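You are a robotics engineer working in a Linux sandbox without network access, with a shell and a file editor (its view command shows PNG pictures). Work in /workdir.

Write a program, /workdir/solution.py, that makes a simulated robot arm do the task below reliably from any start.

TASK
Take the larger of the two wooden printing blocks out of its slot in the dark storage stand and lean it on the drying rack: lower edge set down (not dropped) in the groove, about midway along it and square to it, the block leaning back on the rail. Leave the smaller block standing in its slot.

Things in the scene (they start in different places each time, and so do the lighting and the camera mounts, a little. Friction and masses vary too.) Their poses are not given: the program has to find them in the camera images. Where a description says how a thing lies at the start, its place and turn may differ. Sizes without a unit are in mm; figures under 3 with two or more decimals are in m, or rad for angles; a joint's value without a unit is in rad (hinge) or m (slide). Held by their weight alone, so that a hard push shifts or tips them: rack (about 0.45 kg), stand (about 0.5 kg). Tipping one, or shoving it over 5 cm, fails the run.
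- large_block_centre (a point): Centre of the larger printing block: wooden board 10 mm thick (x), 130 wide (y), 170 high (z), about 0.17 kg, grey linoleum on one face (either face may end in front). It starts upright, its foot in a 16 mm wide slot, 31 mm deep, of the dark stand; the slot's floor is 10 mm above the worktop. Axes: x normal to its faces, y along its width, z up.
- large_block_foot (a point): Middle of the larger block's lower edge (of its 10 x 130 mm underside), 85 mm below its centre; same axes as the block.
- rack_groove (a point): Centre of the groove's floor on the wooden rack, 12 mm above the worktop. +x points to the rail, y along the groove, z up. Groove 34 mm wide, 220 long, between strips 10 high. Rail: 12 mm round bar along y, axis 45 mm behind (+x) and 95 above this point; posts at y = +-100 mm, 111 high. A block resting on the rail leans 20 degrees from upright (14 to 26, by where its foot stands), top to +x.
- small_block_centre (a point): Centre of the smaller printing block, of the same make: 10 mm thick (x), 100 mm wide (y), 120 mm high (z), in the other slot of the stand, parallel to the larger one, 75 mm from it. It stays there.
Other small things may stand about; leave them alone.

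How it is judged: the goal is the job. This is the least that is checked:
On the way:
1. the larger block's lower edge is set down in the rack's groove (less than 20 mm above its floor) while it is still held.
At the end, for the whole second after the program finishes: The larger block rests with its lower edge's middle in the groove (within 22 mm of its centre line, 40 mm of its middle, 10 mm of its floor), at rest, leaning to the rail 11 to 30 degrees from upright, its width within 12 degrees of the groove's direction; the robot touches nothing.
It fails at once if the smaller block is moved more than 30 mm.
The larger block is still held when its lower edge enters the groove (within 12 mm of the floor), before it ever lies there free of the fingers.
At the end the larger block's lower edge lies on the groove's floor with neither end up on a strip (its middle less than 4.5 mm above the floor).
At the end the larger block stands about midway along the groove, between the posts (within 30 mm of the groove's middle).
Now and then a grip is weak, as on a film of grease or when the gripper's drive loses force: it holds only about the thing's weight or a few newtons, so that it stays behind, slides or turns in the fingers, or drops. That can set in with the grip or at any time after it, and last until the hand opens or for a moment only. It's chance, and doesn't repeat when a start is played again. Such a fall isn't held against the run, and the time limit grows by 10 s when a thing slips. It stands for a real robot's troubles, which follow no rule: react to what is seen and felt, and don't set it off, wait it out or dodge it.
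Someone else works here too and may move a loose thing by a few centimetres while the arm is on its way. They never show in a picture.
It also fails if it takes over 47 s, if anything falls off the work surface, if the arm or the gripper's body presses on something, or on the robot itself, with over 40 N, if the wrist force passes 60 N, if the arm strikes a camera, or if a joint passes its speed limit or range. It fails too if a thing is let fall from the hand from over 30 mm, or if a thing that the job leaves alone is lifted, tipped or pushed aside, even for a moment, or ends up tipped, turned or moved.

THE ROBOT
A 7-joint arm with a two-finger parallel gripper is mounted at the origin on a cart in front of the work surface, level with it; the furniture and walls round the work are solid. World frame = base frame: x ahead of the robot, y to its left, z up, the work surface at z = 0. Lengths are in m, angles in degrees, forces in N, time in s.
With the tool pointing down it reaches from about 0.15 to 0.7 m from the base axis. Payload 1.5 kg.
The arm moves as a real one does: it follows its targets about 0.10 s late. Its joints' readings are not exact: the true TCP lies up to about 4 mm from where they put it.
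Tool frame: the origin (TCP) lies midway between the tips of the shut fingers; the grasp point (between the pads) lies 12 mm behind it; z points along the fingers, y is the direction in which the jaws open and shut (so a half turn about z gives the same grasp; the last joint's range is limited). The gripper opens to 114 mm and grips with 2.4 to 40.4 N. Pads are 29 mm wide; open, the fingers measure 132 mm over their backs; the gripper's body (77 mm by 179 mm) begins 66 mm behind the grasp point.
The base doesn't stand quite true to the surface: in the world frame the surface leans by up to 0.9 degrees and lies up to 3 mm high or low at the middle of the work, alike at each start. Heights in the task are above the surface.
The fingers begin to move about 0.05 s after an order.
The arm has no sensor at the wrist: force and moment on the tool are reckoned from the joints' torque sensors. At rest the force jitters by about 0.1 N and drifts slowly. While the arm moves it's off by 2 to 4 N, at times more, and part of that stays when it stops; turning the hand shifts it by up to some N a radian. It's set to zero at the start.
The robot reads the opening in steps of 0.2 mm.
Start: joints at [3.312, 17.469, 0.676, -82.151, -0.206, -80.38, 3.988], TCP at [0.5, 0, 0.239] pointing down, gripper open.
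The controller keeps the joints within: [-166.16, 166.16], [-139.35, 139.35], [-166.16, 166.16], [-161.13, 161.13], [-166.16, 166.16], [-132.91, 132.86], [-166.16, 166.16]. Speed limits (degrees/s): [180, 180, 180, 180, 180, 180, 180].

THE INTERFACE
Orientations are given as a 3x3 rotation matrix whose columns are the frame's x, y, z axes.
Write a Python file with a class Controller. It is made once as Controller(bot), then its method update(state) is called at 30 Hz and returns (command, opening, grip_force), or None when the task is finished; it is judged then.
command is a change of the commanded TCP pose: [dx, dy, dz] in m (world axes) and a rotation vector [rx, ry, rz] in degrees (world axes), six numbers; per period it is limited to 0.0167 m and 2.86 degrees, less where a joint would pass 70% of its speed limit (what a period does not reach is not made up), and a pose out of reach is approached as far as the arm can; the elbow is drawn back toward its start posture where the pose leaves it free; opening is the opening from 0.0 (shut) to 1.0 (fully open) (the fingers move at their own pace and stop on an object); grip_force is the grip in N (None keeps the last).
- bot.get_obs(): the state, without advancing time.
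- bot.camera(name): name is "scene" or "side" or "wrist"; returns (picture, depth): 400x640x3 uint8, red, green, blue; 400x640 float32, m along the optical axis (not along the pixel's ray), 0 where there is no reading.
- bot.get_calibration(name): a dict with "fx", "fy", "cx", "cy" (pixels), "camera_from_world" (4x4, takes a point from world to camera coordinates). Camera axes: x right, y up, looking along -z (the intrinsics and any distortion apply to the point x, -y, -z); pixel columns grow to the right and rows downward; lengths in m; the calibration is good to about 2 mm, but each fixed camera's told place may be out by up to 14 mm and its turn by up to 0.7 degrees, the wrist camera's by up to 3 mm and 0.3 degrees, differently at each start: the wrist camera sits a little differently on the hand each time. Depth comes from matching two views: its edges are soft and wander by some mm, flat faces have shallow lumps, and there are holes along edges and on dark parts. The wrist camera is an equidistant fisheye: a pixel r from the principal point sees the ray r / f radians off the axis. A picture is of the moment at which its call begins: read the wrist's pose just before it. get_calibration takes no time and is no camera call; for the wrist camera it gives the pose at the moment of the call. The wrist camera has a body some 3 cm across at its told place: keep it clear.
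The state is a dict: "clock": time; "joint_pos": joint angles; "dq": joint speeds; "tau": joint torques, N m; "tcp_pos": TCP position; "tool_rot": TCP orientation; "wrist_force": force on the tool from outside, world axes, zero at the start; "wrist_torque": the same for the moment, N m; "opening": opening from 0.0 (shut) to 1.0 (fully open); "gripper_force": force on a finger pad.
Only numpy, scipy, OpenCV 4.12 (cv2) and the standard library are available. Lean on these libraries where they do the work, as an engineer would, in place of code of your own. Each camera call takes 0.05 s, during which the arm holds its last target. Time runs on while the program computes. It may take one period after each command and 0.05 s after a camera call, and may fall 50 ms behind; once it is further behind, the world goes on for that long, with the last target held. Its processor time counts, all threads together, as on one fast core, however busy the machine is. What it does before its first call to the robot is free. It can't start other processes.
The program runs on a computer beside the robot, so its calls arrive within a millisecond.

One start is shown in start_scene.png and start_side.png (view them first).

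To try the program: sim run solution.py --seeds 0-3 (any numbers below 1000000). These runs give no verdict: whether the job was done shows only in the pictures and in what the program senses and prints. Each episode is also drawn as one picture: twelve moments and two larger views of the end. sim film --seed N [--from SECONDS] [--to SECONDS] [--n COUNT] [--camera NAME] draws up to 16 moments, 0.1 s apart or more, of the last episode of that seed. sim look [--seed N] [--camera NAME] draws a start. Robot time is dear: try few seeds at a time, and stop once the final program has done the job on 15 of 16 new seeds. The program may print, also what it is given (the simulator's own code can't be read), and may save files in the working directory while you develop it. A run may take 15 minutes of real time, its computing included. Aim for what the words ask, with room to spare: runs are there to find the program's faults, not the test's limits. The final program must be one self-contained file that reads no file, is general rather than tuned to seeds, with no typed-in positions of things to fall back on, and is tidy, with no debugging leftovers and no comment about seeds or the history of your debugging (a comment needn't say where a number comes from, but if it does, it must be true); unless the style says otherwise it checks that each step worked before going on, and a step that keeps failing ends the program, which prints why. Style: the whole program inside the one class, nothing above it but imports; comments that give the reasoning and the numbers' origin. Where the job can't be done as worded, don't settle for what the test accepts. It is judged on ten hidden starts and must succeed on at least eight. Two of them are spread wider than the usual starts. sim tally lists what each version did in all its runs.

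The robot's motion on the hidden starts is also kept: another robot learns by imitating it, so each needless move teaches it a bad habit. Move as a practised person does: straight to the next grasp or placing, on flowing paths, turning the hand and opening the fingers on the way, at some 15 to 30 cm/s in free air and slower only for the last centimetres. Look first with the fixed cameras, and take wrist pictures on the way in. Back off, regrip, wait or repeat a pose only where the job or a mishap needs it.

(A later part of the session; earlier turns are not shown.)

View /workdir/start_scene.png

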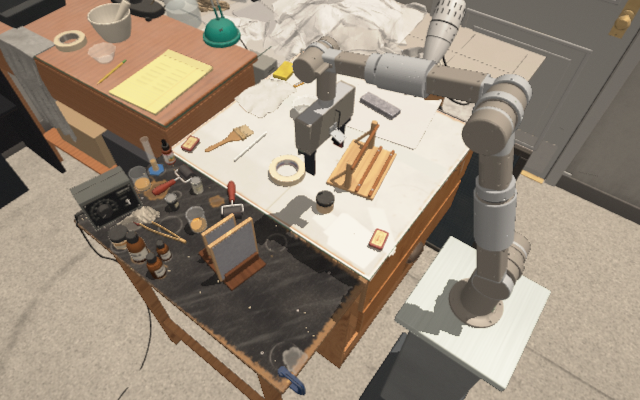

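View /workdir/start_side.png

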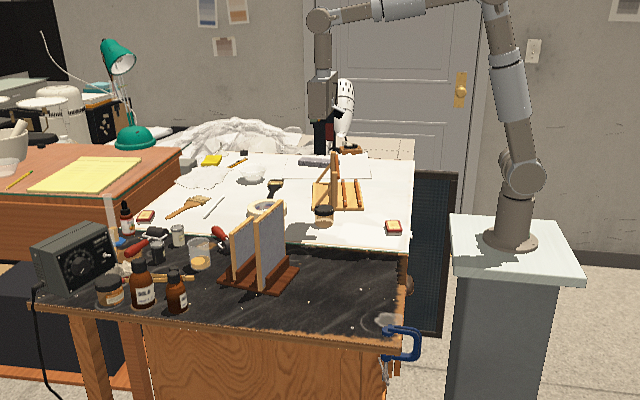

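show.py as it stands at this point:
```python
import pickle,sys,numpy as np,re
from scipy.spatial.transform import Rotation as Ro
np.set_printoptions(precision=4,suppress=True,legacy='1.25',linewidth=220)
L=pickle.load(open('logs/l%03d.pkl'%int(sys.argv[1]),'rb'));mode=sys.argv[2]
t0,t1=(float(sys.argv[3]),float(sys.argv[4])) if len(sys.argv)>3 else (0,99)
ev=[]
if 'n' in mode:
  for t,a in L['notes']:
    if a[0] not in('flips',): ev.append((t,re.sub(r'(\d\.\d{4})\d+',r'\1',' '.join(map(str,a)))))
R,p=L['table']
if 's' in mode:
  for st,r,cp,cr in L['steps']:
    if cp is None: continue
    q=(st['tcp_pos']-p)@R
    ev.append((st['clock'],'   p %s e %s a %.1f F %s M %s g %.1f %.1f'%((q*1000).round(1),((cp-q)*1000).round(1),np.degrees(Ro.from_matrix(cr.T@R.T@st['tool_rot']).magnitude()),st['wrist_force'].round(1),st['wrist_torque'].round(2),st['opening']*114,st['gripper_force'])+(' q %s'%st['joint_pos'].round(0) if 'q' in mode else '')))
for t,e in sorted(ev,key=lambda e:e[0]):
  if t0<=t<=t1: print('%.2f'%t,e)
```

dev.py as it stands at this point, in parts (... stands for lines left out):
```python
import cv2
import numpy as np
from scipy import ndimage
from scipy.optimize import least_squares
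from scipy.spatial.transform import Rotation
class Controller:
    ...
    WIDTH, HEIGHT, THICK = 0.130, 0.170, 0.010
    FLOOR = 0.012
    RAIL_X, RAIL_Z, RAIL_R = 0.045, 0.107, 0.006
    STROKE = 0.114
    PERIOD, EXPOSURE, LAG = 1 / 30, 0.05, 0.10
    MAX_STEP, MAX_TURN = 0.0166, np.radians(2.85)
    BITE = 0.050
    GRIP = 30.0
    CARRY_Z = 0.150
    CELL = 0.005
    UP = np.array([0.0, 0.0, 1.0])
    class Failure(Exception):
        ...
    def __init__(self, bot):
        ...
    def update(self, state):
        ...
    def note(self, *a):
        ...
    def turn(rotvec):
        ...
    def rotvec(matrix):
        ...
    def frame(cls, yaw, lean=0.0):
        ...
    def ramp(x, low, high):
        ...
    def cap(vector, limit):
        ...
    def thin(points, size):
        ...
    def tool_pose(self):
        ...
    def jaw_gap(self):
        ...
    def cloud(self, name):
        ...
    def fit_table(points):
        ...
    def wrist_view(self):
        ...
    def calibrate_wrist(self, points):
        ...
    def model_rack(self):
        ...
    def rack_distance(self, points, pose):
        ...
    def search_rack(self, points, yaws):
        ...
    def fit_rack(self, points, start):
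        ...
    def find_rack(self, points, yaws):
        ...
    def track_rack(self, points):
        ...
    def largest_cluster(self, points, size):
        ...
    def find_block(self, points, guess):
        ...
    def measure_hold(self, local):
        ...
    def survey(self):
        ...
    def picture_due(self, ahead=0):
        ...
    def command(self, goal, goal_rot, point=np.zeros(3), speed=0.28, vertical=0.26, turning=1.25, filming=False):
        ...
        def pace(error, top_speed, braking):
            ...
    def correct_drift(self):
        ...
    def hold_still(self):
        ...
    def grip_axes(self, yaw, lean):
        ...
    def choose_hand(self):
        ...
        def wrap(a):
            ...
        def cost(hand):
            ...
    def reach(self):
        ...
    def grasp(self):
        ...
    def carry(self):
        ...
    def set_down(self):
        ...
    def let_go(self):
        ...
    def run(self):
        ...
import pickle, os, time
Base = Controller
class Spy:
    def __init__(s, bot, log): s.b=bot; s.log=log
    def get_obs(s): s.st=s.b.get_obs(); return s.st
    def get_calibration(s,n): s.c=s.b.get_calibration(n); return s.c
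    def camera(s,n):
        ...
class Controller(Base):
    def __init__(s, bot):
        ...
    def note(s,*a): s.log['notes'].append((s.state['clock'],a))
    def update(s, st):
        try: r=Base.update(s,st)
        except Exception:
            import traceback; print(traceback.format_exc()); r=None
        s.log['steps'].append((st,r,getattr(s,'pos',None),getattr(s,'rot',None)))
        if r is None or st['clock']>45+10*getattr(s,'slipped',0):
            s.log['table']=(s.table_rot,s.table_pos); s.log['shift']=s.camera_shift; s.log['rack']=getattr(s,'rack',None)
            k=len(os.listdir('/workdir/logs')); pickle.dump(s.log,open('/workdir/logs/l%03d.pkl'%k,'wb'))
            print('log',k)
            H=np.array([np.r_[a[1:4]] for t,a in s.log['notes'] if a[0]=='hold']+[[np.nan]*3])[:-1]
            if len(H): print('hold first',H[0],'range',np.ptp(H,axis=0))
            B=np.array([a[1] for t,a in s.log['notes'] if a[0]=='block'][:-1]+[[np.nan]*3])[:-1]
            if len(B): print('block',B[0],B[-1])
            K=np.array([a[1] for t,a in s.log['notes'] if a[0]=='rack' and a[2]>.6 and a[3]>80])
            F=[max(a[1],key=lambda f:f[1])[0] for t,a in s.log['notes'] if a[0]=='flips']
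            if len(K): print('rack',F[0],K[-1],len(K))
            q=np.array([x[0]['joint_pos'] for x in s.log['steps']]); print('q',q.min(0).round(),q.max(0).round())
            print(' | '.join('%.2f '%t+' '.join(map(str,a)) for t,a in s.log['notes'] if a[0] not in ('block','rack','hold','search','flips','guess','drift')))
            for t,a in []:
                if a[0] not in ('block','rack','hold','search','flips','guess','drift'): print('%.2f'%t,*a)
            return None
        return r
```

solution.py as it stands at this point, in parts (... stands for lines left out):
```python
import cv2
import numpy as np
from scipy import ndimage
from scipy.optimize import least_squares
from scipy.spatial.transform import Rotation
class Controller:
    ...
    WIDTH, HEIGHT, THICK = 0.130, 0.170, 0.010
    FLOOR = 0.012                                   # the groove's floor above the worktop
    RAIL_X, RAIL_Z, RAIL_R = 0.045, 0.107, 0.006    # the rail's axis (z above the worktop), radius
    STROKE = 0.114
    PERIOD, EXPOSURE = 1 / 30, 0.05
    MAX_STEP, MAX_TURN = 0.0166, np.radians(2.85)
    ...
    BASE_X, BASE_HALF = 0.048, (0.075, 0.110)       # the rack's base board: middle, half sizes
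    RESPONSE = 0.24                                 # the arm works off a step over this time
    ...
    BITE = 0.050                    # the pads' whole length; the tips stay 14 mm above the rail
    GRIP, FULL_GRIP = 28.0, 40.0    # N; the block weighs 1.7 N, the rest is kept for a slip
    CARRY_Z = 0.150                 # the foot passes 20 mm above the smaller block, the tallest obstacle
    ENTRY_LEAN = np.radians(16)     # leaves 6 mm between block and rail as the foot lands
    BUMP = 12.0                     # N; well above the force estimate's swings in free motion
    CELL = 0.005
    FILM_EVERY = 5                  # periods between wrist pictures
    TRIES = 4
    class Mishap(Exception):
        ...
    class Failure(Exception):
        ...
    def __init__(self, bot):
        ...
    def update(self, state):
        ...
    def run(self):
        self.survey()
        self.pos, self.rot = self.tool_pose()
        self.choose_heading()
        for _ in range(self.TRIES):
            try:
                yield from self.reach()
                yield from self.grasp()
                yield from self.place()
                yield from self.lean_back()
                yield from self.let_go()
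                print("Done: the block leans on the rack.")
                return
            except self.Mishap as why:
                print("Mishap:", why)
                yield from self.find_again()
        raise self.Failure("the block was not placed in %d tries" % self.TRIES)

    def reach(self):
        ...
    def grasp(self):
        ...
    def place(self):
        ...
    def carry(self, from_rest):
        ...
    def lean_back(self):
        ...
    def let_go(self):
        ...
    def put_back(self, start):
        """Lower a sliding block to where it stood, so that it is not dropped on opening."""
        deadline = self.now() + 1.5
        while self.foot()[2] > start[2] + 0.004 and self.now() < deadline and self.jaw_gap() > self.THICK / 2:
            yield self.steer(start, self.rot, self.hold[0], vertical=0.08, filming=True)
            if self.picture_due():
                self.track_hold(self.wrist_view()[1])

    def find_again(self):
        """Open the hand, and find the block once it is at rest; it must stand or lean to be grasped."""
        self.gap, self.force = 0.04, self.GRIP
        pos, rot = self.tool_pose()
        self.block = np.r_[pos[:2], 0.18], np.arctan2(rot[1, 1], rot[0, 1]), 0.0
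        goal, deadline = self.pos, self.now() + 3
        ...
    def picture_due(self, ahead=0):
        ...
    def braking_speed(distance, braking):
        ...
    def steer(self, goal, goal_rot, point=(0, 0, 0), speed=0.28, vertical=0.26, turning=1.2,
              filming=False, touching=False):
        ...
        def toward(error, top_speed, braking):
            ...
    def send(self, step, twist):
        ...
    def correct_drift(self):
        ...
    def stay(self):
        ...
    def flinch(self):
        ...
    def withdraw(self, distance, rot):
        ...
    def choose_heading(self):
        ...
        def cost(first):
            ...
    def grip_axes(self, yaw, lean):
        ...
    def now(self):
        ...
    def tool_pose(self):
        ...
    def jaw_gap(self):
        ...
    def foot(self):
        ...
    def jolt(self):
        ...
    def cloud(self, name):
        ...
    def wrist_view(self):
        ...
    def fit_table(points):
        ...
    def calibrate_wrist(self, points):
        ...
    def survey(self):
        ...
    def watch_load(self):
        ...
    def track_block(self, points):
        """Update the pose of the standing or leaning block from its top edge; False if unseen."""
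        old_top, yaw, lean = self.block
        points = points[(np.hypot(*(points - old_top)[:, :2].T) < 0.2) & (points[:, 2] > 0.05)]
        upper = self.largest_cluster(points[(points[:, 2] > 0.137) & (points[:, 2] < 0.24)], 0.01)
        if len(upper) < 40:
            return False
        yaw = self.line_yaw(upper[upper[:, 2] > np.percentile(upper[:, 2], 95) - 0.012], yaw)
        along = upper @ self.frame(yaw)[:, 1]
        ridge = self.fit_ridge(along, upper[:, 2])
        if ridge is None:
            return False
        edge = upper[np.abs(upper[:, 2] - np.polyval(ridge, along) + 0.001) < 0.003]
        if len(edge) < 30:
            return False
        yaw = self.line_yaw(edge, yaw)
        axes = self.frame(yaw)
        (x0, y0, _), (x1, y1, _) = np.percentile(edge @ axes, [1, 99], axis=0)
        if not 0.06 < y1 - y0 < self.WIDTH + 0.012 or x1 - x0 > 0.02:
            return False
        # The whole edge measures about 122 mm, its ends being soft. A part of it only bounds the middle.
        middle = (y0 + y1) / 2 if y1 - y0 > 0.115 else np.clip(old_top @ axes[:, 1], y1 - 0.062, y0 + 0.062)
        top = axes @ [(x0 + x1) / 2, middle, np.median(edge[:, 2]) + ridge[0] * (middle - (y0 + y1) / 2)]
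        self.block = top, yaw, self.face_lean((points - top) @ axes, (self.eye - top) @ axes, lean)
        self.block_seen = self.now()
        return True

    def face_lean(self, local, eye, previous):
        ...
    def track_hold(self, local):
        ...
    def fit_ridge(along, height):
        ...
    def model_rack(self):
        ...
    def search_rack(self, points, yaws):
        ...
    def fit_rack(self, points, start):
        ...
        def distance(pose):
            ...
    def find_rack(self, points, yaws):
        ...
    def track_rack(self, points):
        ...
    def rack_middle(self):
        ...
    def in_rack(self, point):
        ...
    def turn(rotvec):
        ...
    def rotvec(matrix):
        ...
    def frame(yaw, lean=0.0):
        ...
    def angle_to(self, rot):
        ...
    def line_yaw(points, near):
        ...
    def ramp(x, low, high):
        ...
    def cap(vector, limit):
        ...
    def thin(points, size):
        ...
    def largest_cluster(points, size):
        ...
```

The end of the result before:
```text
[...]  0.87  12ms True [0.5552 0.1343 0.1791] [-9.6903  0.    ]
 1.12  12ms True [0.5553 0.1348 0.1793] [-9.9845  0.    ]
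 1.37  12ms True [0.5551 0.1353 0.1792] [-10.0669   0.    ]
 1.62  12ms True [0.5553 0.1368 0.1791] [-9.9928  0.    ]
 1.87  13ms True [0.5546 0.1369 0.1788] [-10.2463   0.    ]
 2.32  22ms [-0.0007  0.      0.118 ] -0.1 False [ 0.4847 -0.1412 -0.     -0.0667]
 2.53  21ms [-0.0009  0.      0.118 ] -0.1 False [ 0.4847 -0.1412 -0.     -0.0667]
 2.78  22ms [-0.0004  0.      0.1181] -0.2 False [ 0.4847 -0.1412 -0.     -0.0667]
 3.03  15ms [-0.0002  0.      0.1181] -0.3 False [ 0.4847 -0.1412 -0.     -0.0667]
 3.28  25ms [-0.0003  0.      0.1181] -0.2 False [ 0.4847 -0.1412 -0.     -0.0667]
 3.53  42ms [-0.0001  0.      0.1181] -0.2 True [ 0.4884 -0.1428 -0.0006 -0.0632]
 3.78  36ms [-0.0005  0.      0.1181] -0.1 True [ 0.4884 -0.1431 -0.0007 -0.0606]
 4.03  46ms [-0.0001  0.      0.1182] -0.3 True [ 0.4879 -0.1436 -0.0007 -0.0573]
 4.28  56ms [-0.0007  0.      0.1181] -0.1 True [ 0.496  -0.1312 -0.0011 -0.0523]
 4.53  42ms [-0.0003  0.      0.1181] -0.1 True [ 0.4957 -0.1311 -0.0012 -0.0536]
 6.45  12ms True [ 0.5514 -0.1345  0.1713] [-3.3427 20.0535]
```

```bash
cd /workdir; cat > wrap.txt <<'E'

import pickle, os, time
Base = Controller
class Spy:
    def __init__(s, bot, log): s.b=bot; s.log=log
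    def get_obs(s): s.st=s.b.get_obs(); return s.st
    def get_calibration(s,n): s.c=s.b.get_calibration(n); return s.c
    def camera(s,n):
        r=s.b.camera(n); s.log['pics'].append((n,s.st,s.c,r[0],r[1])); return r
def _step(name):
    def f(s,*a,**k):
        s.note(name); s.phase=name; s.t0=s.now()
        if name=='lean_back': s.note('foot',s.in_rack(s.foot())*1000)
        yield from getattr(Base,name)(s,*a,**k)
        if name=='let_go': s.note('end',s.in_rack(s.block[0])*1000,round(np.degrees(s.block[1]-s.rack[3]),1))
    return f
class Controller(Base):
    def __init__(s, bot):
        s.log={'pics':[],'steps':[],'notes':[]}; s.phase=''; s.mem={}
        np.set_printoptions(precision=4,suppress=True,legacy='1.25',linewidth=200)
        Base.__init__(s, Spy(bot,s.log))
    for _n in ('reach','grasp','carry','lean_back','let_go','put_back','find_again'): locals()[_n]=_step(_n)
    def note(s,*a): s.log['notes'].append((s.state['clock'],a))
    def track_block(s,p):
        r=Base.track_block(s,p); s.note('block' if r else 'noblock',s.block[0],np.degrees(s.block[1:])); return r
    def track_hold(s,p):
        Base.track_hold(s,p)
        if s.hold: s.note('hold',s.hold[0],np.degrees(s.hold[1]),s.foot())
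    def track_rack(s,p):
        Base.track_rack(s,p); s.note('rack',s.rack,s.rack_seen==s.now())
    def update(s, st):
        try: r=Base.update(s,st)
        except Exception:
            import traceback; print(traceback.format_exc()); r=None
        if r is not None and 'fault' in globals(): r=fault(s,r)
        s.log['steps'].append((st,r,s.pos,s.rot))
        if r is None or st['clock']>45:
            s.log['table']=(s.table_rot,s.table_pos); s.log['shift']=s.eye_shift
            k=len(os.listdir('/workdir/logs')); pickle.dump(s.log,open('/workdir/logs/l%03d.pkl'%k,'wb'))
            N=s.log['notes']
            H=np.array([np.r_[a[1][::2]*1000,a[2]] for t,a in N if a[0]=='hold'])
            q=np.array([x[0]['joint_pos'] for x in s.log['steps']]); T=np.diff([x[0]['clock'] for x in s.log['steps']])[1:]
            print('log',k,'hold',H[:1].round(1),'range',np.ptp(H,axis=0).round(1) if len(H) else '','q4max %.0f q6 %.0f q7 %.0f dtmax %.3f'%(q[:,3].max(),abs(q[:,5]).max(),abs(q[:,6]).max(),T.max()))
            print(' | '.join('%.2f '%t+' '.join(str(np.round(x,1)) if not isinstance(x,str) else x for x in a) for t,a in N if a[0] not in ('block','noblock','rack','hold')))
            return None
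        return r
E
cat > go.sh <<'E'
cat solution.py wrap.txt $2 > dev.py; sim run dev.py --seeds $1 | sed 's/(forces smoothed.*limit)//' | grep -v "printed:"
E
sh go.sh 12-19; sim tally | tail -2
```

```text
seed 12: ran (8.13 s)
  peaks : {'wrist_N': 6.19, 'joint_speed': 0.47}
    Done: the block leans on the rack.
    log 9 hold [[ -2.3 119.3   0.1]] range [1.7 0.3 0.4] q4max -58 q6 96 q7 129 dtmax 0.083
    0.10 reach | 1.92 grasp | 2.22 carry | 5.40 lean_back | 5.40 foot [-4.4  4.1 12. ] | 5.92 let_go | 6.78 end [ 58.7   2.4 166.2] -0.3
seed 13: ran (8.03 s)
  peaks : {'wrist_N': 5.12, 'joint_speed': 0.5}; upsets: ['rack was moved 32 mm at 4.3 s']
    Done: the block leans on the rack.
    log 11 hold [[ -0.1 120.   -0.4]] range [1.1 0.3 0.4] q4max -73 q6 92 q7 129 dtmax 0.083
    0.10 reach | 1.95 grasp | 2.25 carry | 5.37 lean_back | 5.37 foot [-2.9  3.3 13.4] | 5.85 let_go | 6.68 end [ 59.3   2.9 167. ] 0.1
seed 14: ran (8.08 s)
  peaks : {'wrist_N': 4.42, 'joint_speed': 0.49}
    Done: the block leans on the rack.
    log 10 hold [[ -3.4 120.7  -0.1]] range [1.1 0.4 0.3] q4max -28 q6 110 q7 117 dtmax 0.083
    0.10 reach | 1.92 grasp | 2.22 carry | 5.55 lean_back | 5.55 foot [ 1.6  1.  14.4] | 5.87 let_go | 6.73 end [ 55.1   0.8 173.8] 0.3
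seed 15: ran (7.9 s)
  peaks : {'wrist_N': 6.54, 'joint_speed': 0.39}
    Done: the block leans on the rack.
    log 13 hold [[  1.8 119.1  -0. ]] range [0.9 1.5 0.3] q4max -72 q6 93 q7 97 dtmax 0.083
    0.10 reach | 2.10 grasp | 2.40 carry | 5.33 lean_back | 5.33 foot [-0.6 -0.3 10.9] | 5.68 let_go | 6.55 end [ 59.    0.1 166.8] 0.3
seed 16: ran (8.6 s)
  peaks : {'wrist_N': 5.95, 'joint_speed': 0.6}; upsets: ['rack was moved 20 mm at 5.0 s']
    Done: the block leans on the rack.
    log 14 hold [[ -7.6 120.2   0.3]] range [1.2 0.3 0.3] q4max -64 q6 94 q7 91 dtmax 0.083
    0.10 reach | 2.02 grasp | 2.37 carry | 6.13 lean_back | 6.13 foot [ 1.5  4.7 11.8] | 6.42 let_go | 7.25 end [ 54.7   4.6 173. ] 0.2
seed 17: ran (7.93 s)
  peaks : {'wrist_N': 6.13, 'joint_speed': 0.51}
    Done: the block leans on the rack.
    log 12 hold [[ -4.8 120.1   0.6]] range [1.2 0.3 0.4] q4max -60 q6 94 q7 113 dtmax 0.083
    0.10 reach | 2.17 grasp | 2.47 carry | 5.47 lean_back | 5.47 foot [ 2.3  0.5 14. ] | 5.75 let_go | 6.58 end [ 54.7   1.2 173.9] 0.0
seed 18: ran (8.33 s)
  peaks : {'wrist_N': 8.03, 'joint_speed': 0.34}; upsets: ['rack was moved 35 mm at 4.6 s']
    Done: the block leans on the rack.
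    log 15 hold [[ -2.  118.6   0.5]] range [1.2 0.3 0.4] q4max -62 q6 96 q7 111 dtmax 0.083
    0.10 reach | 2.10 grasp | 2.40 carry | 5.73 lean_back | 5.73 foot [-0.5  0.1 13.3] | 6.12 let_go | 6.98 end [ 58.4  -1.4 167.2] -0.2
seed 19: ran (7.95 s)
  peaks : {'wrist_N': 6.67, 'joint_speed': 0.54}
    Done: the block leans on the rack.
    log 16 hold [[  0.8 119.5  -0.2]] range [1.2 0.3 0.4] q4max -68 q6 94 q7 93 dtmax 0.083
    0.10 reach | 2.02 grasp | 2.37 carry | 5.45 lean_back | 5.45 foot [ 1.2 -0.4 13.1] | 5.77 let_go | 6.60 end [ 57.1   0.3 172.3] 0.5
seed 12 drawn, picture: /workdir/pics/film_29_12.png
seed 13 drawn, picture: /workdir/pics/film_29_13.png
seed 14 drawn, picture: /workdir/pics/film_29_14.png
seed 15 drawn, picture: /workdir/pics/film_29_15.png
seed 16 drawn, picture: /workdir/pics/film_29_16.png
seed 17 drawn, picture: /workdir/pics/film_29_17.png
seed 18 drawn, picture: /workdir/pics/film_29_18.png
seed 19 drawn, picture: /workdir/pics/film_29_19.png
8 run
version 4, dev.py: 8 runs, on seeds 12-19; peak wrist force 8 N, highest fall 0 mm, largest shift of a thing to be left alone 1 mm
The program as it stands hasn't run.
```

```bash
cd /workdir; python3 show.py 14 n 0 2.4 | cut -c1-150;  python3 show.py 14 ns 4.3 7.3 | cut -c1-120
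cat > pl.py <<'E'
import pickle,sys,cv2,numpy as np
rows=[]
for k in map(int,sys.argv[1:]):
    L=pickle.load(open('logs/l%03d.pkl'%k,'rb'));S=L['steps'];t=np.array([s[0]['clock'] for s in S]);p=np.array([s[0]['tcp_pos'] for s in S])
    I=np.full((260,1800,3),255,'u1')
    cv2.polylines(I,[np.c_[400-p[:,1]*1200,260-(p[:,2]-.1)*1200].astype('i4')],0,(0,0,0),2)
    cv2.polylines(I,[np.c_[400-p[:,1]*1200,130-(p[:,0]-p[:,0].mean())*1200].astype('i4')],0,(200,100,0),1)
    v=np.linalg.norm(np.diff(p,axis=0),axis=1)/np.diff(t);sc=950/max(t[-1],8)
    for g in (.1,.2,.3): cv2.line(I,(820,int(250-g*700)),(1800,int(250-g*700)),(200,200,200))
    cv2.polylines(I,[np.c_[820+t[1:]*sc,250-v*700].astype('i4')],0,(0,0,200),2)
    cv2.putText(I,str(k),(5,25),0,.8,(0,0,0),2);rows.append(I)
cv2.imwrite('pics/p.png',np.vstack(rows))
E
python3 pl.py 9 11 10 14 15
```

View /workdir/pics/p.png

```text
0.10 noblock [ 0.3594 -0.2595  0.18  ] [-39.2892   0.    ]
0.10 reach
0.28 noblock [ 0.3594 -0.2595  0.18  ] [-39.2892   0.    ]
0.50 noblock [ 0.3594 -0.2595  0.18  ] [-39.2892   0.    ]
0.72 noblock [ 0.3594 -0.2595  0.18  ] [-39.2892   0.    ]
0.93 noblock [ 0.3594 -0.2595  0.18  ] [-39.2892   0.    ]
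1.15 block [ 0.3602 -0.26    0.1789] [-34.0959   0.    ]
1.37 block [ 0.355  -0.2667  0.1788] [-34.2123   0.    ]
1.58 block [ 0.355  -0.2667  0.1788] [-33.8457   0.    ]
1.80 block [ 0.3548 -0.2665  0.1785] [-33.902   0.   ]
2.02 block [ 0.3548 -0.2665  0.1783] [-33.7901   0.    ]
2.02 grasp
2.37 hold [-0.0076  0.      0.1202] 0.2908 [ 0.3526 -0.2722  0.0087]
2.37 carry
4.37    p [392.7  76.1 269.4] e [ 2.9 34.8 -0.2] a 2.4 F [ 4.3  2.7 -3. ] M [ 0.59 -0.9   0.39] g 9.8 28.0
4.40    p [392.9  85.6 269.5] e [ 3.5 34.7 -0.3] a 1.9 F [ 2.7  3.2 -3.6] M [ 0.85 -0.63  0.47] g 9.8 28.0
4.43    p [392.9  94.7 269.7] e [ 4.3 34.9 -0.5] a 1.4 F [ 1.3  3.4 -2.4] M [ 0.88 -0.46  0.53] g 9.8 28.0
4.47    p [394.4 104.3 269.4] e [ 4.1 41.8 -0.3] a 1.2 F [ 1.4  1.9 -3.8] M [ 0.58 -0.32  0.26] g 9.8 28.0
4.50 hold [-0.0076  0.      0.1202] 0.3188 [0.3814 0.1038 0.1503]
4.50 rack [0.3953 0.2839 0.0011 0.1848] True
4.50    p [396.  113.8 269.4] e [ 3.9 48.3 -0.3] a 1.1 F [ 3.6  2.6 -2.2] M [ 0.62 -0.89  0.45] g 9.8 28.0
4.58    p [398.4 137.9 269.1] e [ 2.3 33.6 -0. ] a 0.8 F [ 3.   3.  -2.6] M [ 0.64 -0.71  0.32] g 9.8 28.0
4.62    p [398.  147.1 269.3] e [ 3.4 33.8 -0.3] a 0.3 F [ 0.5  3.9 -2.3] M [ 0.85 -0.31  0.27] g 9.8 28.0
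4.65    p [398.4 154.6 269.6] e [ 3.7 35.5 -0.5] a 0.4 F [ 1.7  1.9 -1.8] M [ 0.56 -0.59  0.5 ] g 9.8 28.0
4.68    p [400.  163.7 269.3] e [ 3.4 42.6 -0.3] a 0.5 F [ 1.6  2.2 -2.6] M [ 0.53 -0.5   0.29] g 9.8 28.0
4.72 hold [-0.0074  0.      0.1202] 0.3065 [0.3869 0.1626 0.1501]
4.72 rack [0.3959 0.2838 0.0012 0.184 ] True
4.72    p [401.8 172.4 269.2] e [ 3.  49.3 -3.5] a 0.6 F [ 4.9  3.2 -2.9] M [ 0.77 -1.19  0.58] g 9.8 28.0
4.80    p [405.3 195.5 268.8] e [ 0.7 34.6 -6. ] a 0.7 F [ 6.5  3.8 -4.9] M [ 0.9  -1.23  0.45] g 9.8 28.0
4.83    p [404.3 203.6 268.7] e [ 2.7 34.4 -9.8] a 0.3 F [ 1.8  3.6 -1.7] M [ 0.98 -0.54  0.56] g 9.8 28.0
4.87    p [403.4 211.6 267.6] e [  4.4  33.7 -13.5] a 0.3 F [ 2.2  2.1 -1.5] M [ 0.67 -0.6   0.53] g 9.8 28.0
4.90    p [403.9 220.6 264.9] e [  5.5  35.7 -22.2] a 0.5 F [-1.2  2.  -2. ] M [0.58 0.09 0.19] g 9.8 28.0
4.93 hold [-0.0072  0.      0.1202] 0.2802 [0.3907 0.2204 0.142 ]
4.93 rack [0.3963 0.2839 0.0012 0.1818] True
4.93    p [406.3 230.2 261. ] e [  5.4  35.6 -31.4] a 1.3 F [ 1.5  3.3 -0.8] M [ 0.78 -0.58  0.51] g 9.8 28.0
5.02    p [409.2 251.9 246.8] e [  3.8  18.8 -24.7] a 1.4 F [ 5.4  5.5 -4. ] M [ 1.   -1.29  0.53] g 9.8 28.0
5.05    p [407.4 257.5 242.2] e [  6.8  17.4 -27.5] a 1.3 F [ 0.3  5.2 -0.9] M [ 1.19 -0.38  0.52] g 9.8 28.0
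5.08    p [408.  261.3 235.9] e [  7.4  17.3 -28.6] a 1.3 F [1.3 3.2 1.1] M [ 0.74 -0.68  0.62] g 9.8 28.0
5.12    p [410.6 266.3 227.7] e [  7.2  17.9 -33.6] a 1.9 F [ 1.1  3.8 -0.2] M [ 0.82 -0.66  0.55] g 9.8 28.0
5.15 hold [-0.0075  0.      0.1202] 0.3902 [0.3953 0.2615 0.1009]
5.15 rack [0.4157 0.2804 0.0006 0.183 ] True
5.15    p [414.4 271.8 219.3] e [  8.3  16.7 -36.3] a 2.8 F [ 3.4  4.6 -2.3] M [ 0.87 -0.88  0.26] g 9.8 28.0
5.23    p [417.5 280.8 198.8] e [  8.4   9.7 -21.5] a 1.9 F [ 3.7  6.9 -5.3] M [ 1.35 -1.16  0.49] g 9.8 28.0
5.27    p [417.5 282.7 193.9] e [ 11.8   9.  -21.4] a 1.7 F [ 2.1  1.8 -0.1] M [ 0.44 -0.94  0.5 ] g 9.8 28.0
5.30    p [418.7 284.8 188.6] e [ 14.    7.3 -20. ] a 1.5 F [1.6 1.  0.5] M [ 0.28 -0.82  0.49] g 9.8 28.0
5.33    p [422.7 288.4 181.9] e [ 15.5   4.1 -21.1] a 1.9 F [-0.5  3.9 -2.5] M [ 1.01 -0.31  0.43] g 9.8 28.0
5.37 hold [-0.0073  0.      0.1203] 0.2490 [0.4027 0.2809 0.0585]
5.37 rack [0.4161 0.2805 0.0004 0.1849] True
5.37    p [428.4 291.9 175.7] e [ 13.8   1.  -24.3] a 2.4 F [ 4.8  5.3 -3.3] M [ 0.99 -1.27  0.32] g 9.8 28.0
5.45    p [436.5 293.2 163.3] e [  7.2  -0.1 -16.4] a 1.3 F [ 3.   5.6 -4.4] M [ 1.15 -0.98  0.34] g 9.8 28.0
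5.48    p [439.3 291.2 159.9] e [  5.6   1.8 -16.5] a 1.0 F [ 2.2  2.9 -0.3] M [ 0.77 -0.76  0.44] g 9.8 28.0
5.52    p [442.4 290.  155.5] e [  3.5   2.9 -15.1] a 0.9 F [ 2.4  3.5 -1.4] M [ 0.97 -0.8   0.51] g 9.8 28.0
5.55    p [445.5 289.9 150.2] e [  1.3   3.1 -14.4] a 0.9 F [ 4.5  6.  -3.1] M [ 1.39 -1.19  0.54] g 9.8 28.0
5.58 hold [-0.0072  0.      0.1203] 0.2672 [0.4167 0.2766 0.0299]
5.58 rack [0.4161 0.2805 0.0002 0.1835] True
5.58    p [447.  288.9 145.9] e [  0.4   4.  -13. ] a 0.7 F [ 3.4  4.6 -3. ] M [ 1.18 -0.96  0.45] g 9.8 28.0
5.67    p [449.6 288.2 137.7] e [-2.   4.5 -5.8] a 0.5 F [ 4.6  3.8 -2.9] M [ 0.91 -1.31  0.51] g 9.8 28.0
5.70    p [449.3 289.3 136.1] e [-1.6  3.3 -5.2] a 0.4 F [ 3.5  3.3 -2.6] M [ 0.9  -1.    0.44] g 9.8 28.0
5.73    p [448.3 290.6 134.9] e [-0.6  2.1 -4.8] a 0.2 F [ 2.6  2.6 -2.4] M [ 0.77 -0.89  0.44] g 9.8 28.0
5.77    p [447.5 292.7 133.7] e [ 0.1  0.3 -5. ] a 0.2 F [ 2.3  3.3 -2.5] M [ 0.81 -0.87  0.35] g 9.8 28.0
5.80 hold [-0.0076  0.      0.1203] 0.3367 [0.4159 0.2815 0.017 ]
5.80 rack [0.4163 0.2802 0.     0.1827] True
5.80    p [447.2 294.  132.7] e [ 0.4 -1.  -5.4] a 0.2 F [ 1.6  3.6 -2.5] M [ 0.85 -0.69  0.27] g 9.8 28.0
5.88    p [446.6 296.3 130.8] e [ 1.  -3.1 -4.2] a 0.4 F [ 3.6  4.6 -4. ] M [ 1.23 -1.07  0.57] g 9.8 28.0
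5.92    p [445.7 298.2 130.5] e [ 1.8 -4.8 -4.6] a 0.5 F [ 1.9  6.  -3.3] M [ 1.49 -0.77  0.43] g 9.8 28.0
5.95    p [445.8 298.5 129.9] e [ 1.7 -5.  -4.7] a 0.5 F [ 2.   3.9 -2.3] M [ 0.98 -0.8   0.42] g 9.8 28.0
5.98    p [446.3 298.7 129.2] e [ 1.2 -5.3 -5.3] a 0.6 F [ 2.4  4.6 -2.4] M [ 1.13 -0.86  0.42] g 9.8 28.0
6.02 hold [-0.0074  0.      0.1204] 0.2446 [0.416  0.2863 0.0125]
6.02 rack [ 0.4164  0.28   -0.      0.1835] True
6.02    p [447.  298.4 128.4] e [ 0.7 -5.1 -5.9] a 0.5 F [ 3.2  5.3 -2.9] M [ 1.3  -1.04  0.51] g 9.8 28.0
6.10    p [447.9 296.8 127.6] e [-0.3 -3.5 -1. ] a 0.5 F [2.8 5.7 4. ] M [ 1.25 -0.43  0.39] g 9.8 28.0
6.13 hold [-0.0073  0.      0.1204] 0.1732 [0.417  0.2849 0.0116]
6.13 rack [ 0.4163  0.28   -0.0001  0.1816] True
6.13 lean_back
6.13 foot [ 1.5252  4.6693 11.7635]
6.13    p [448.  296.8 127.6] e [ 0.5 -2.3 -0.9] a 0.8 F [2.7 5.9 5.9] M [ 1.19 -0.23  0.31] g 9.8 28.0
6.22    p [447.5 296.9 127.6] e [ 2.  -1.3 -1.1] a 1.0 F [2.9 5.  3.5] M [ 1.02 -0.49  0.34] g 9.8 28.0
6.25    p [447.3 296.6 127.7] e [ 3.  -0.2 -1.2] a 1.2 F [ 1.6  4.6 -0.6] M [ 1.17 -0.6   0.37] g 9.8 28.0
6.28    p [447.3 296.3 127.4] e [ 3.6  0.7 -1. ] a 1.1 F [1.6 4.8 1.1] M [ 1.22 -0.52  0.39] g 9.8 28.0
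6.32    p [448.1 296.4 127.2] e [ 3.2  1.  -0.8] a 1.0 F [1.4 4.9 0.8] M [ 1.21 -0.25  0.27] g 9.8 28.0
6.35    p [448.9 296.5 127. ] e [ 2.7  1.2 -0.7] a 0.8 F [0.9 4.5 2.2] M [ 1.05 -0.13  0.21] g 9.8 28.0
6.38    p [449.6 296.7 126.8] e [ 2.3  1.2 -0.5] a 0.5 F [0.6 3.6 2. ] M [0.92 0.04 0.15] g 9.8 28.0
6.42 let_go
6.42    p [450.1 296.9 126.6] e [ 1.8  1.  -0.4] a 0.3 F [0.5 4.1 1.7] M [1.11 0.11 0.22] g 9.8 28.0
6.45    p [450.5 297.1 126.5] e [ 1.4  0.9 -0.2] a 0.2 F [0.4 3.7 2. ] M [1.01 0.17 0.2 ] g 9.8 28.0
6.48    p [451.1 297.1 126.3] e [ 0.8  0.8 -0. ] a 0.2 F [-0.1  3.8 -0.3] M [ 1.11 -0.21  0.3 ] g 10.3 0.0
6.52    p [452.5 297.5 125.5] e [-0.6  0.4  0.7] a 0.3 F [ 4.1  4.2 -0.2] M [ 0.96 -0.94  0.39] g 12.4 0.3
6.55    p [452.3 297.3 125.4] e [-0.4  0.6  0.8] a 0.2 F [ 3.4  4.1 -0.9] M [ 1.07 -0.83  0.43] g 15.2 0.0
6.58    p [451.3 297.2 125.6] e [0.5 0.7 0.7] a 0.2 F [ 1.2  5.3 -1. ] M [ 1.42 -0.53  0.46] g 18.6 0.0
6.62    p [451.7 297.3 125.5] e [0.5 0.6 1.8] a 0.5 F [ 2.   4.3 -1.8] M [ 1.23 -0.54  0.38] g 22.1 0.0
6.65    p [451.6 297.6 125.5] e [1.3 0.4 3.7] a 0.8 F [ 2.3  4.2 -1.8] M [ 1.17 -0.61  0.39] g 25.7 0.0
6.68    p [451.4 297.6 125.6] e [2.6 0.6 6.7] a 1.2 F [ 2.3  4.1 -1.4] M [ 1.15 -0.67  0.43] g 29.5 0.0
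6.72    p [451.7 297.7 125.4] e [ 3.7  0.7 11. ] a 1.5 F [ 2.5  3.7 -2.4] M [ 1.07 -0.75  0.43] g 33.2 0.0
6.75    p [452.4 298.  125.9] e [ 4.7  0.8 15.5] a 1.6 F [ 2.8  3.3 -2.8] M [ 0.92 -0.68  0.32] g 37.0 0.0
6.78    p [452.5 297.9 127.8] e [ 6.7  1.3 19.7] a 1.8 F [ 1.5  3.3 -2.4] M [ 1.01 -0.56  0.38] g 40.6 0.0
6.82    p [453.5 298.3 131. ] e [ 7.8  1.2 22.5] a 1.8 F [ 0.7  3.5 -2.7] M [ 1.02 -0.36  0.28] g 42.8 0.0
6.85    p [455.2 299.  135.7] e [ 8.2  0.9 24. ] a 1.8 F [ 1.  4. -3.] M [ 1.11 -0.33  0.28] g 44.0 0.0
6.88    p [457.  299.5 141.7] e [ 8.5  0.9 23.8] a 1.7 F [ 1.9  4.3 -1.4] M [ 1.12 -0.63  0.42] g 44.4 0.0
6.92    p [459.5 299.9 148.2] e [ 8.3  0.8 22.6] a 1.6 F [ 2.3  3.  -0.2] M [ 0.74 -0.7   0.37] g 44.7 0.0
6.95    p [462.  300.4 154.7] e [ 7.7  0.7 21. ] a 1.5 F [2.4 3.3 0.4] M [ 0.81 -0.72  0.39] g 44.9 0.0
6.98    p [464.3 300.9 161. ] e [ 6.9  0.5 19.2] a 1.5 F [ 2.5  3.2 -1. ] M [ 0.9  -0.62  0.4 ] g 44.9 0.0
7.02    p [466.5 301.3 166.7] e [ 6.   0.3 17.4] a 1.4 F [ 3.3  3.1 -0.9] M [ 0.85 -0.78  0.43] g 44.9 0.0
7.05    p [468.6 301.6 171.8] e [ 4.9  0.1 15.7] a 1.3 F [ 2.   3.2 -2.9] M [ 1.04 -0.32  0.33] g 44.9 0.0
7.08    p [470.2 301.8 176.4] e [ 4.1  0.1 14. ] a 1.1 F [ 2.5  4.2 -2.5] M [ 1.23 -0.49  0.45] g 45.1 0.0
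7.12    p [471.4 301.9 180.6] e [ 3.3  0.1 12.3] a 0.9 F [ 3.4  2.9 -2.5] M [ 0.94 -0.68  0.47] g 45.1 0.0
7.15    p [472.5 302.  184.5] e [ 2.7 -0.  10.6] a 0.7 F [ 3.   3.7 -1.1] M [ 1.   -0.71  0.49] g 45.1 0.0
7.18    p [473.3 302.2 187.9] e [ 2.1 -0.1  9. ] a 0.6 F [ 2.3  3.6 -2.3] M [ 1.09 -0.43  0.43] g 45.1 0.0
7.22    p [473.8 302.2 190.8] e [ 1.7 -0.1  7.4] a 0.4 F [ 2.5  3.4 -1.7] M [ 0.99 -0.54  0.45] g 45.1 0.0
7.25 block [0.4693 0.2944 0.1729] [10.5687 19.5624]
7.25 end [ 54.7058   4.6163 172.9872] 0.2
7.25    p [474.3 302.3 193.2] e [ 1.3 -0.2  5. ] a 0.3 F [ 2.5  3.1 -1.9] M [ 0.92 -0.52  0.42] g 45.1 0.0
```

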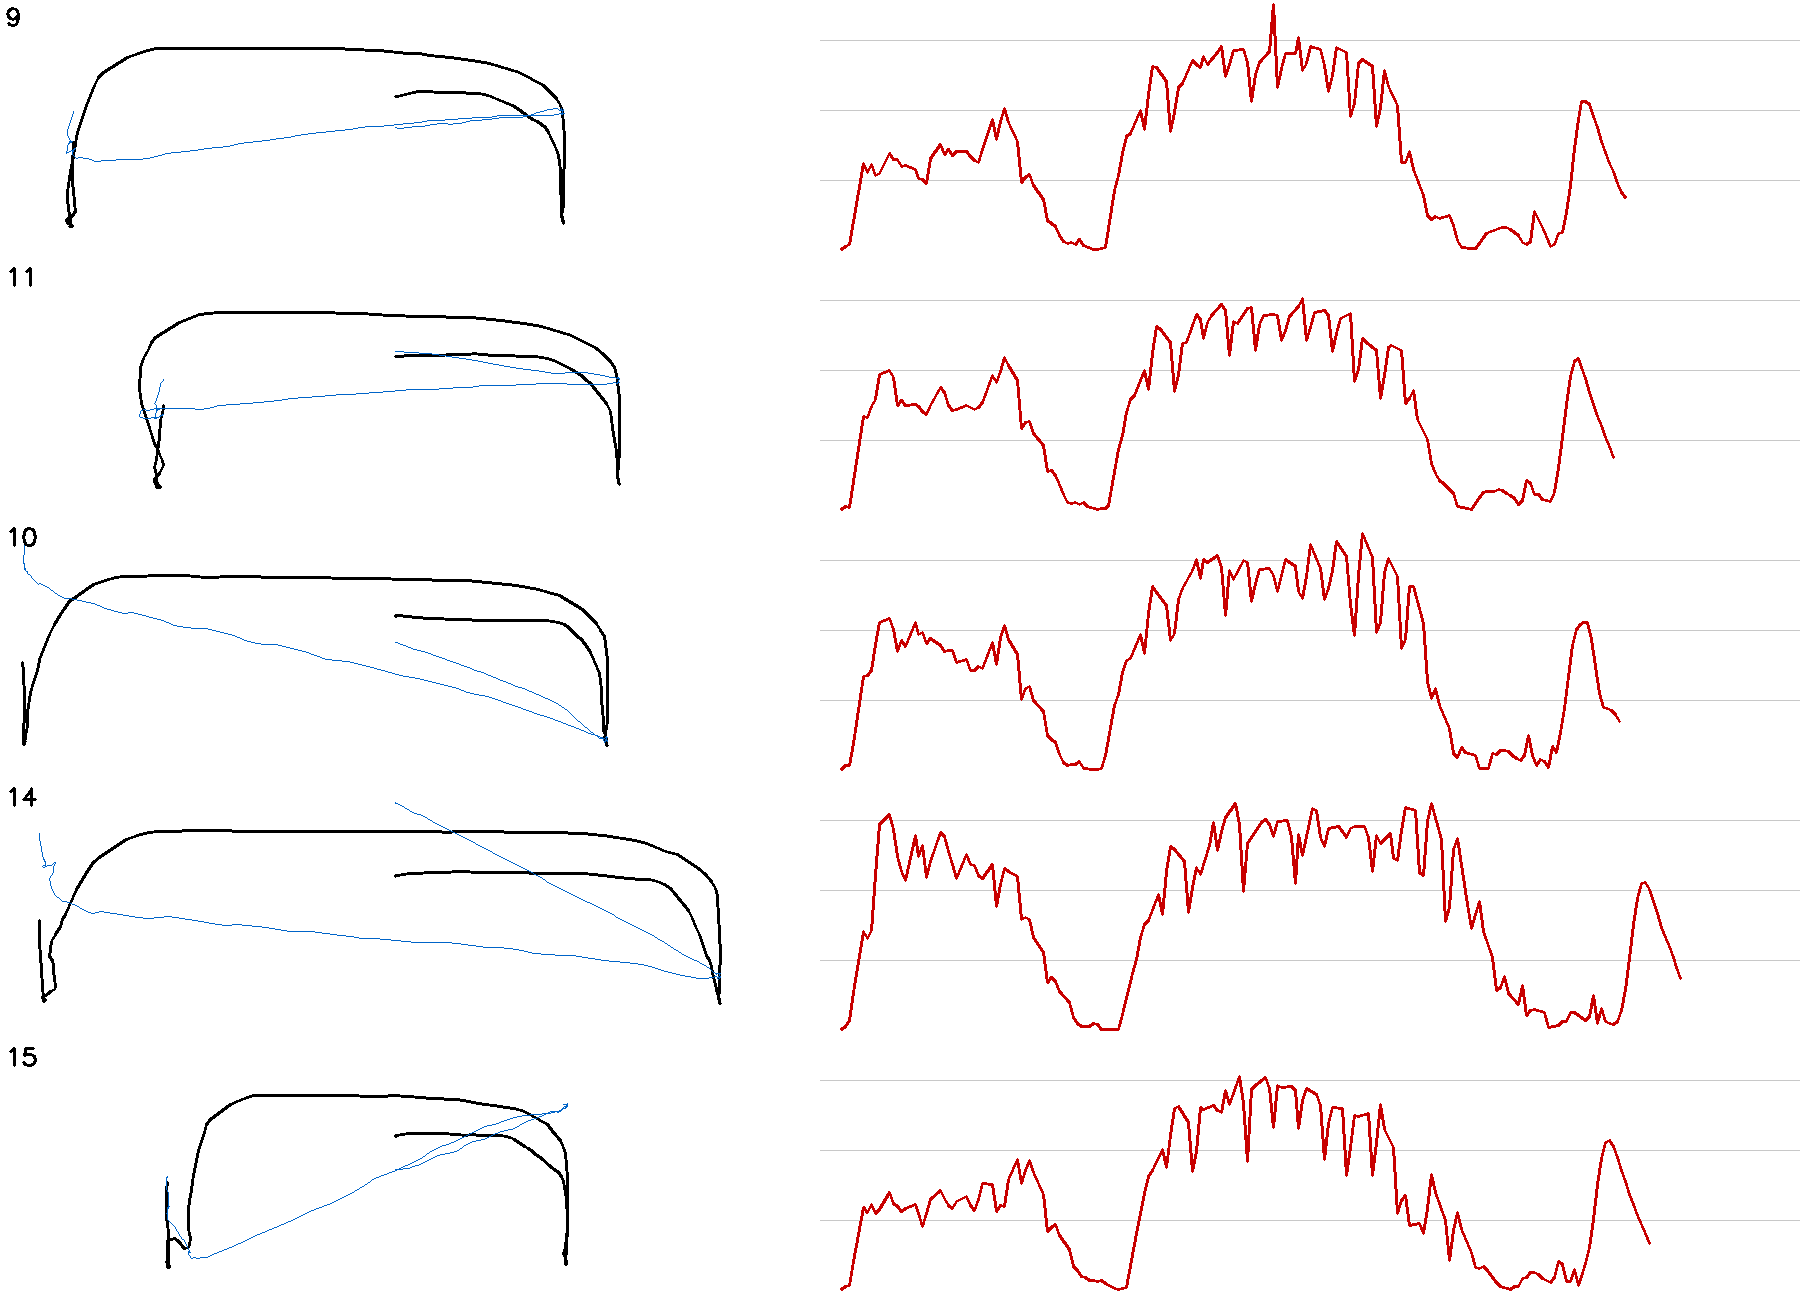

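```bash
cd /workdir; python3 - <<'E'
s=open('solution.py').read()
old=s[s.index("        # The whole edge measures about 122"):s.index("        top = axes @ [(x0 + x1) / 2, middle")]
new='''        # The edge's soft ends read 62 mm from its middle. Nothing hides an end that lies on the
        # camera's side of the fingers; a stretch cut off by the hand only bounds the middle.
        pos, rot = self.tool_pose()
        side = np.sign(rot[:, 0] @ axes[:, 1])
        end = y1 if side > 0 else y0
        if 0.03 < (axes @ [x0, end, edge[:, 2].mean()] - pos) @ rot[:, 0] < 0.11 and abs(rot[:, 0] @ axes[:, 1]) > 0.9:
            middle = end - side * 0.062
        elif y1 - y0 > 0.115:
            middle = (y0 + y1) / 2
        else:
            middle = np.clip(old_top @ axes[:, 1], y1 - 0.062, y0 + 0.062)
'''
s=s.replace(old,new);open('solution.py','w').write(s)
T='''
def fault(s,r):
    m=s.mem
    if s.phase=='carry' and 'on' not in m and (%s): m['on']=s.now(); s.note('FAULT')
    if 'on' in m and 'off' not in m:
        if r[1]>.1 or s.now()-m['on']>%f: m['off']=1
        else: return r[0],%s,r[2]
    return r
'''
low="(0.0104/.114 if abs(s.foot()[2]-s.hold[0][2]*0)>-1 and s.now()-m['on']<%f else 0.0)"
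open('fA.txt','w').write(T%("True",0.9,"0.0105/.114"))
open('fB.txt','w').write(T%("s.foot()[2]>0.04",0.35,"0.0105/.114"))
open('fC.txt','w').write(T%("s.now()-s.t0>1.5 and s.foot()[2]<0.11",0.5,"0.0105/.114"))
open('fD.txt','w').write(T%("s.now()-s.t0>1.3",0.5,"0.0105/.114"))
open('fE.txt','w').write(T%("s.now()-s.t0>1.2",0.09,"0.0105/.114"))
E
sh go.sh 20-20 fA.txt; sh go.sh 21-21 fB.txt; sh go.sh 22-22 fC.txt; sh go.sh 23-23 fE.txt; sim tally | tail -5
```

```text
seed 20: ran (9.5 s)
  peaks : {'wrist_N': 6.2, 'joint_speed': 0.55}; upsets: ['rack was moved 26 mm at 5.9 s']
    Mishap: the block stayed behind
    Done: the block leans on the rack.
    log 17 hold [[  0.5 119.1   0.2]] range [ 3.  25.1  0.6] q4max -74 q6 93 q7 93 dtmax 0.133
    0.10 reach | 2.02 grasp | 2.37 carry | 2.37 FAULT | 2.77 put_back | 2.77 find_again | 3.17 reach | 3.77 grasp | 4.07 carry | 6.97 lean_back | 6.97 foot [ 0.5 -1.1 12.5] | 7.32 let_go | 8.15 end [ 55.1  -2.1 173.5] 0.4
seed 20 drawn, picture: /workdir/pics/film_30_20.png
1 run
seed 21: stopped at 9.73 s: the program stopped with an error, or used up its computing time (9.73 s)
  peaks : {'wrist_N': 6.72, 'joint_speed': 0.34}
    Traceback (most recent call last):
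      File "/workdir/dev.py", line 725, in update
        k=len(os.listdir('/workdir/logs')); pickle.dump(s.log,open('/workdir/logs/l%03d.pkl'%k,'wb'))
                                            ~~~~~~~~~~~^^^^^^^^^^^^^^^^^^^^^^^^^^^^^^^^^^^^^^^^^^^^^^
    OSError: [Errno 27] File too large
    Mishap: the block slipped out of the fingers
    Done: the block leans on the rack.
seed 21 drawn, picture: /workdir/pics/film_31_21.png
1 run
seed 22: ran (7.67 s)
  peaks : {'wrist_N': 17.94, 'joint_speed': 0.66}
    Done: the block leans on the rack.
    log 19 hold [[ -2.8 120.2   0.2]] range [ 8.1 40.8  0.6] q4max -7 q6 127 q7 114 dtmax 0.083
    0.10 reach | 1.88 grasp | 2.18 carry | 4.43 FAULT | 4.83 lean_back | 4.83 foot [-5.6 -8.4 12.5] | 5.42 let_go | 6.32 end [ 59.4 -10.7 165.7] -0.5
seed 22 drawn, picture: /workdir/pics/film_32_22.png
1 run
seed 23: ran (7.82 s)
  peaks : {'wrist_N': 4.77, 'joint_speed': 0.48}; upsets: ['rack was moved 27 mm at 0.5 s']
    Done: the block leans on the rack.
    log 20 hold [[ -4.2 119.    0.8]] range [11.8 46.6  5.6] q4max -26 q6 111 q7 111 dtmax 0.083
    0.10 reach | 2.32 grasp | 2.62 carry | 3.82 FAULT | 5.52 lean_back | 5.52 foot [ 0.6  0.7 10.2] | 5.83 let_go | 6.47 end [ 58.6   0.5 167.3] -0.2
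seed 23 drawn, picture: /workdir/pics/film_33_23.png
1 run
version 5, dev.py: 1 runs, on seeds 20; peak wrist force 6 N, highest fall 0 mm, largest shift of a thing to be left alone 16 mm
version 6, dev.py: 1 runs, on seeds 21; peak wrist force 7 N, highest fall 15 mm, largest shift of a thing to be left alone 1 mm
version 7, dev.py: 1 runs, on seeds 22; peak wrist force 18 N, highest fall 25 mm, largest shift of a thing to be left alone 0 mm
version 8, dev.py: 1 runs, on seeds 23; peak wrist force 5 N, highest fall 15 mm, largest shift of a thing to be left alone 0 mm
The program as it stands hasn't run.
```

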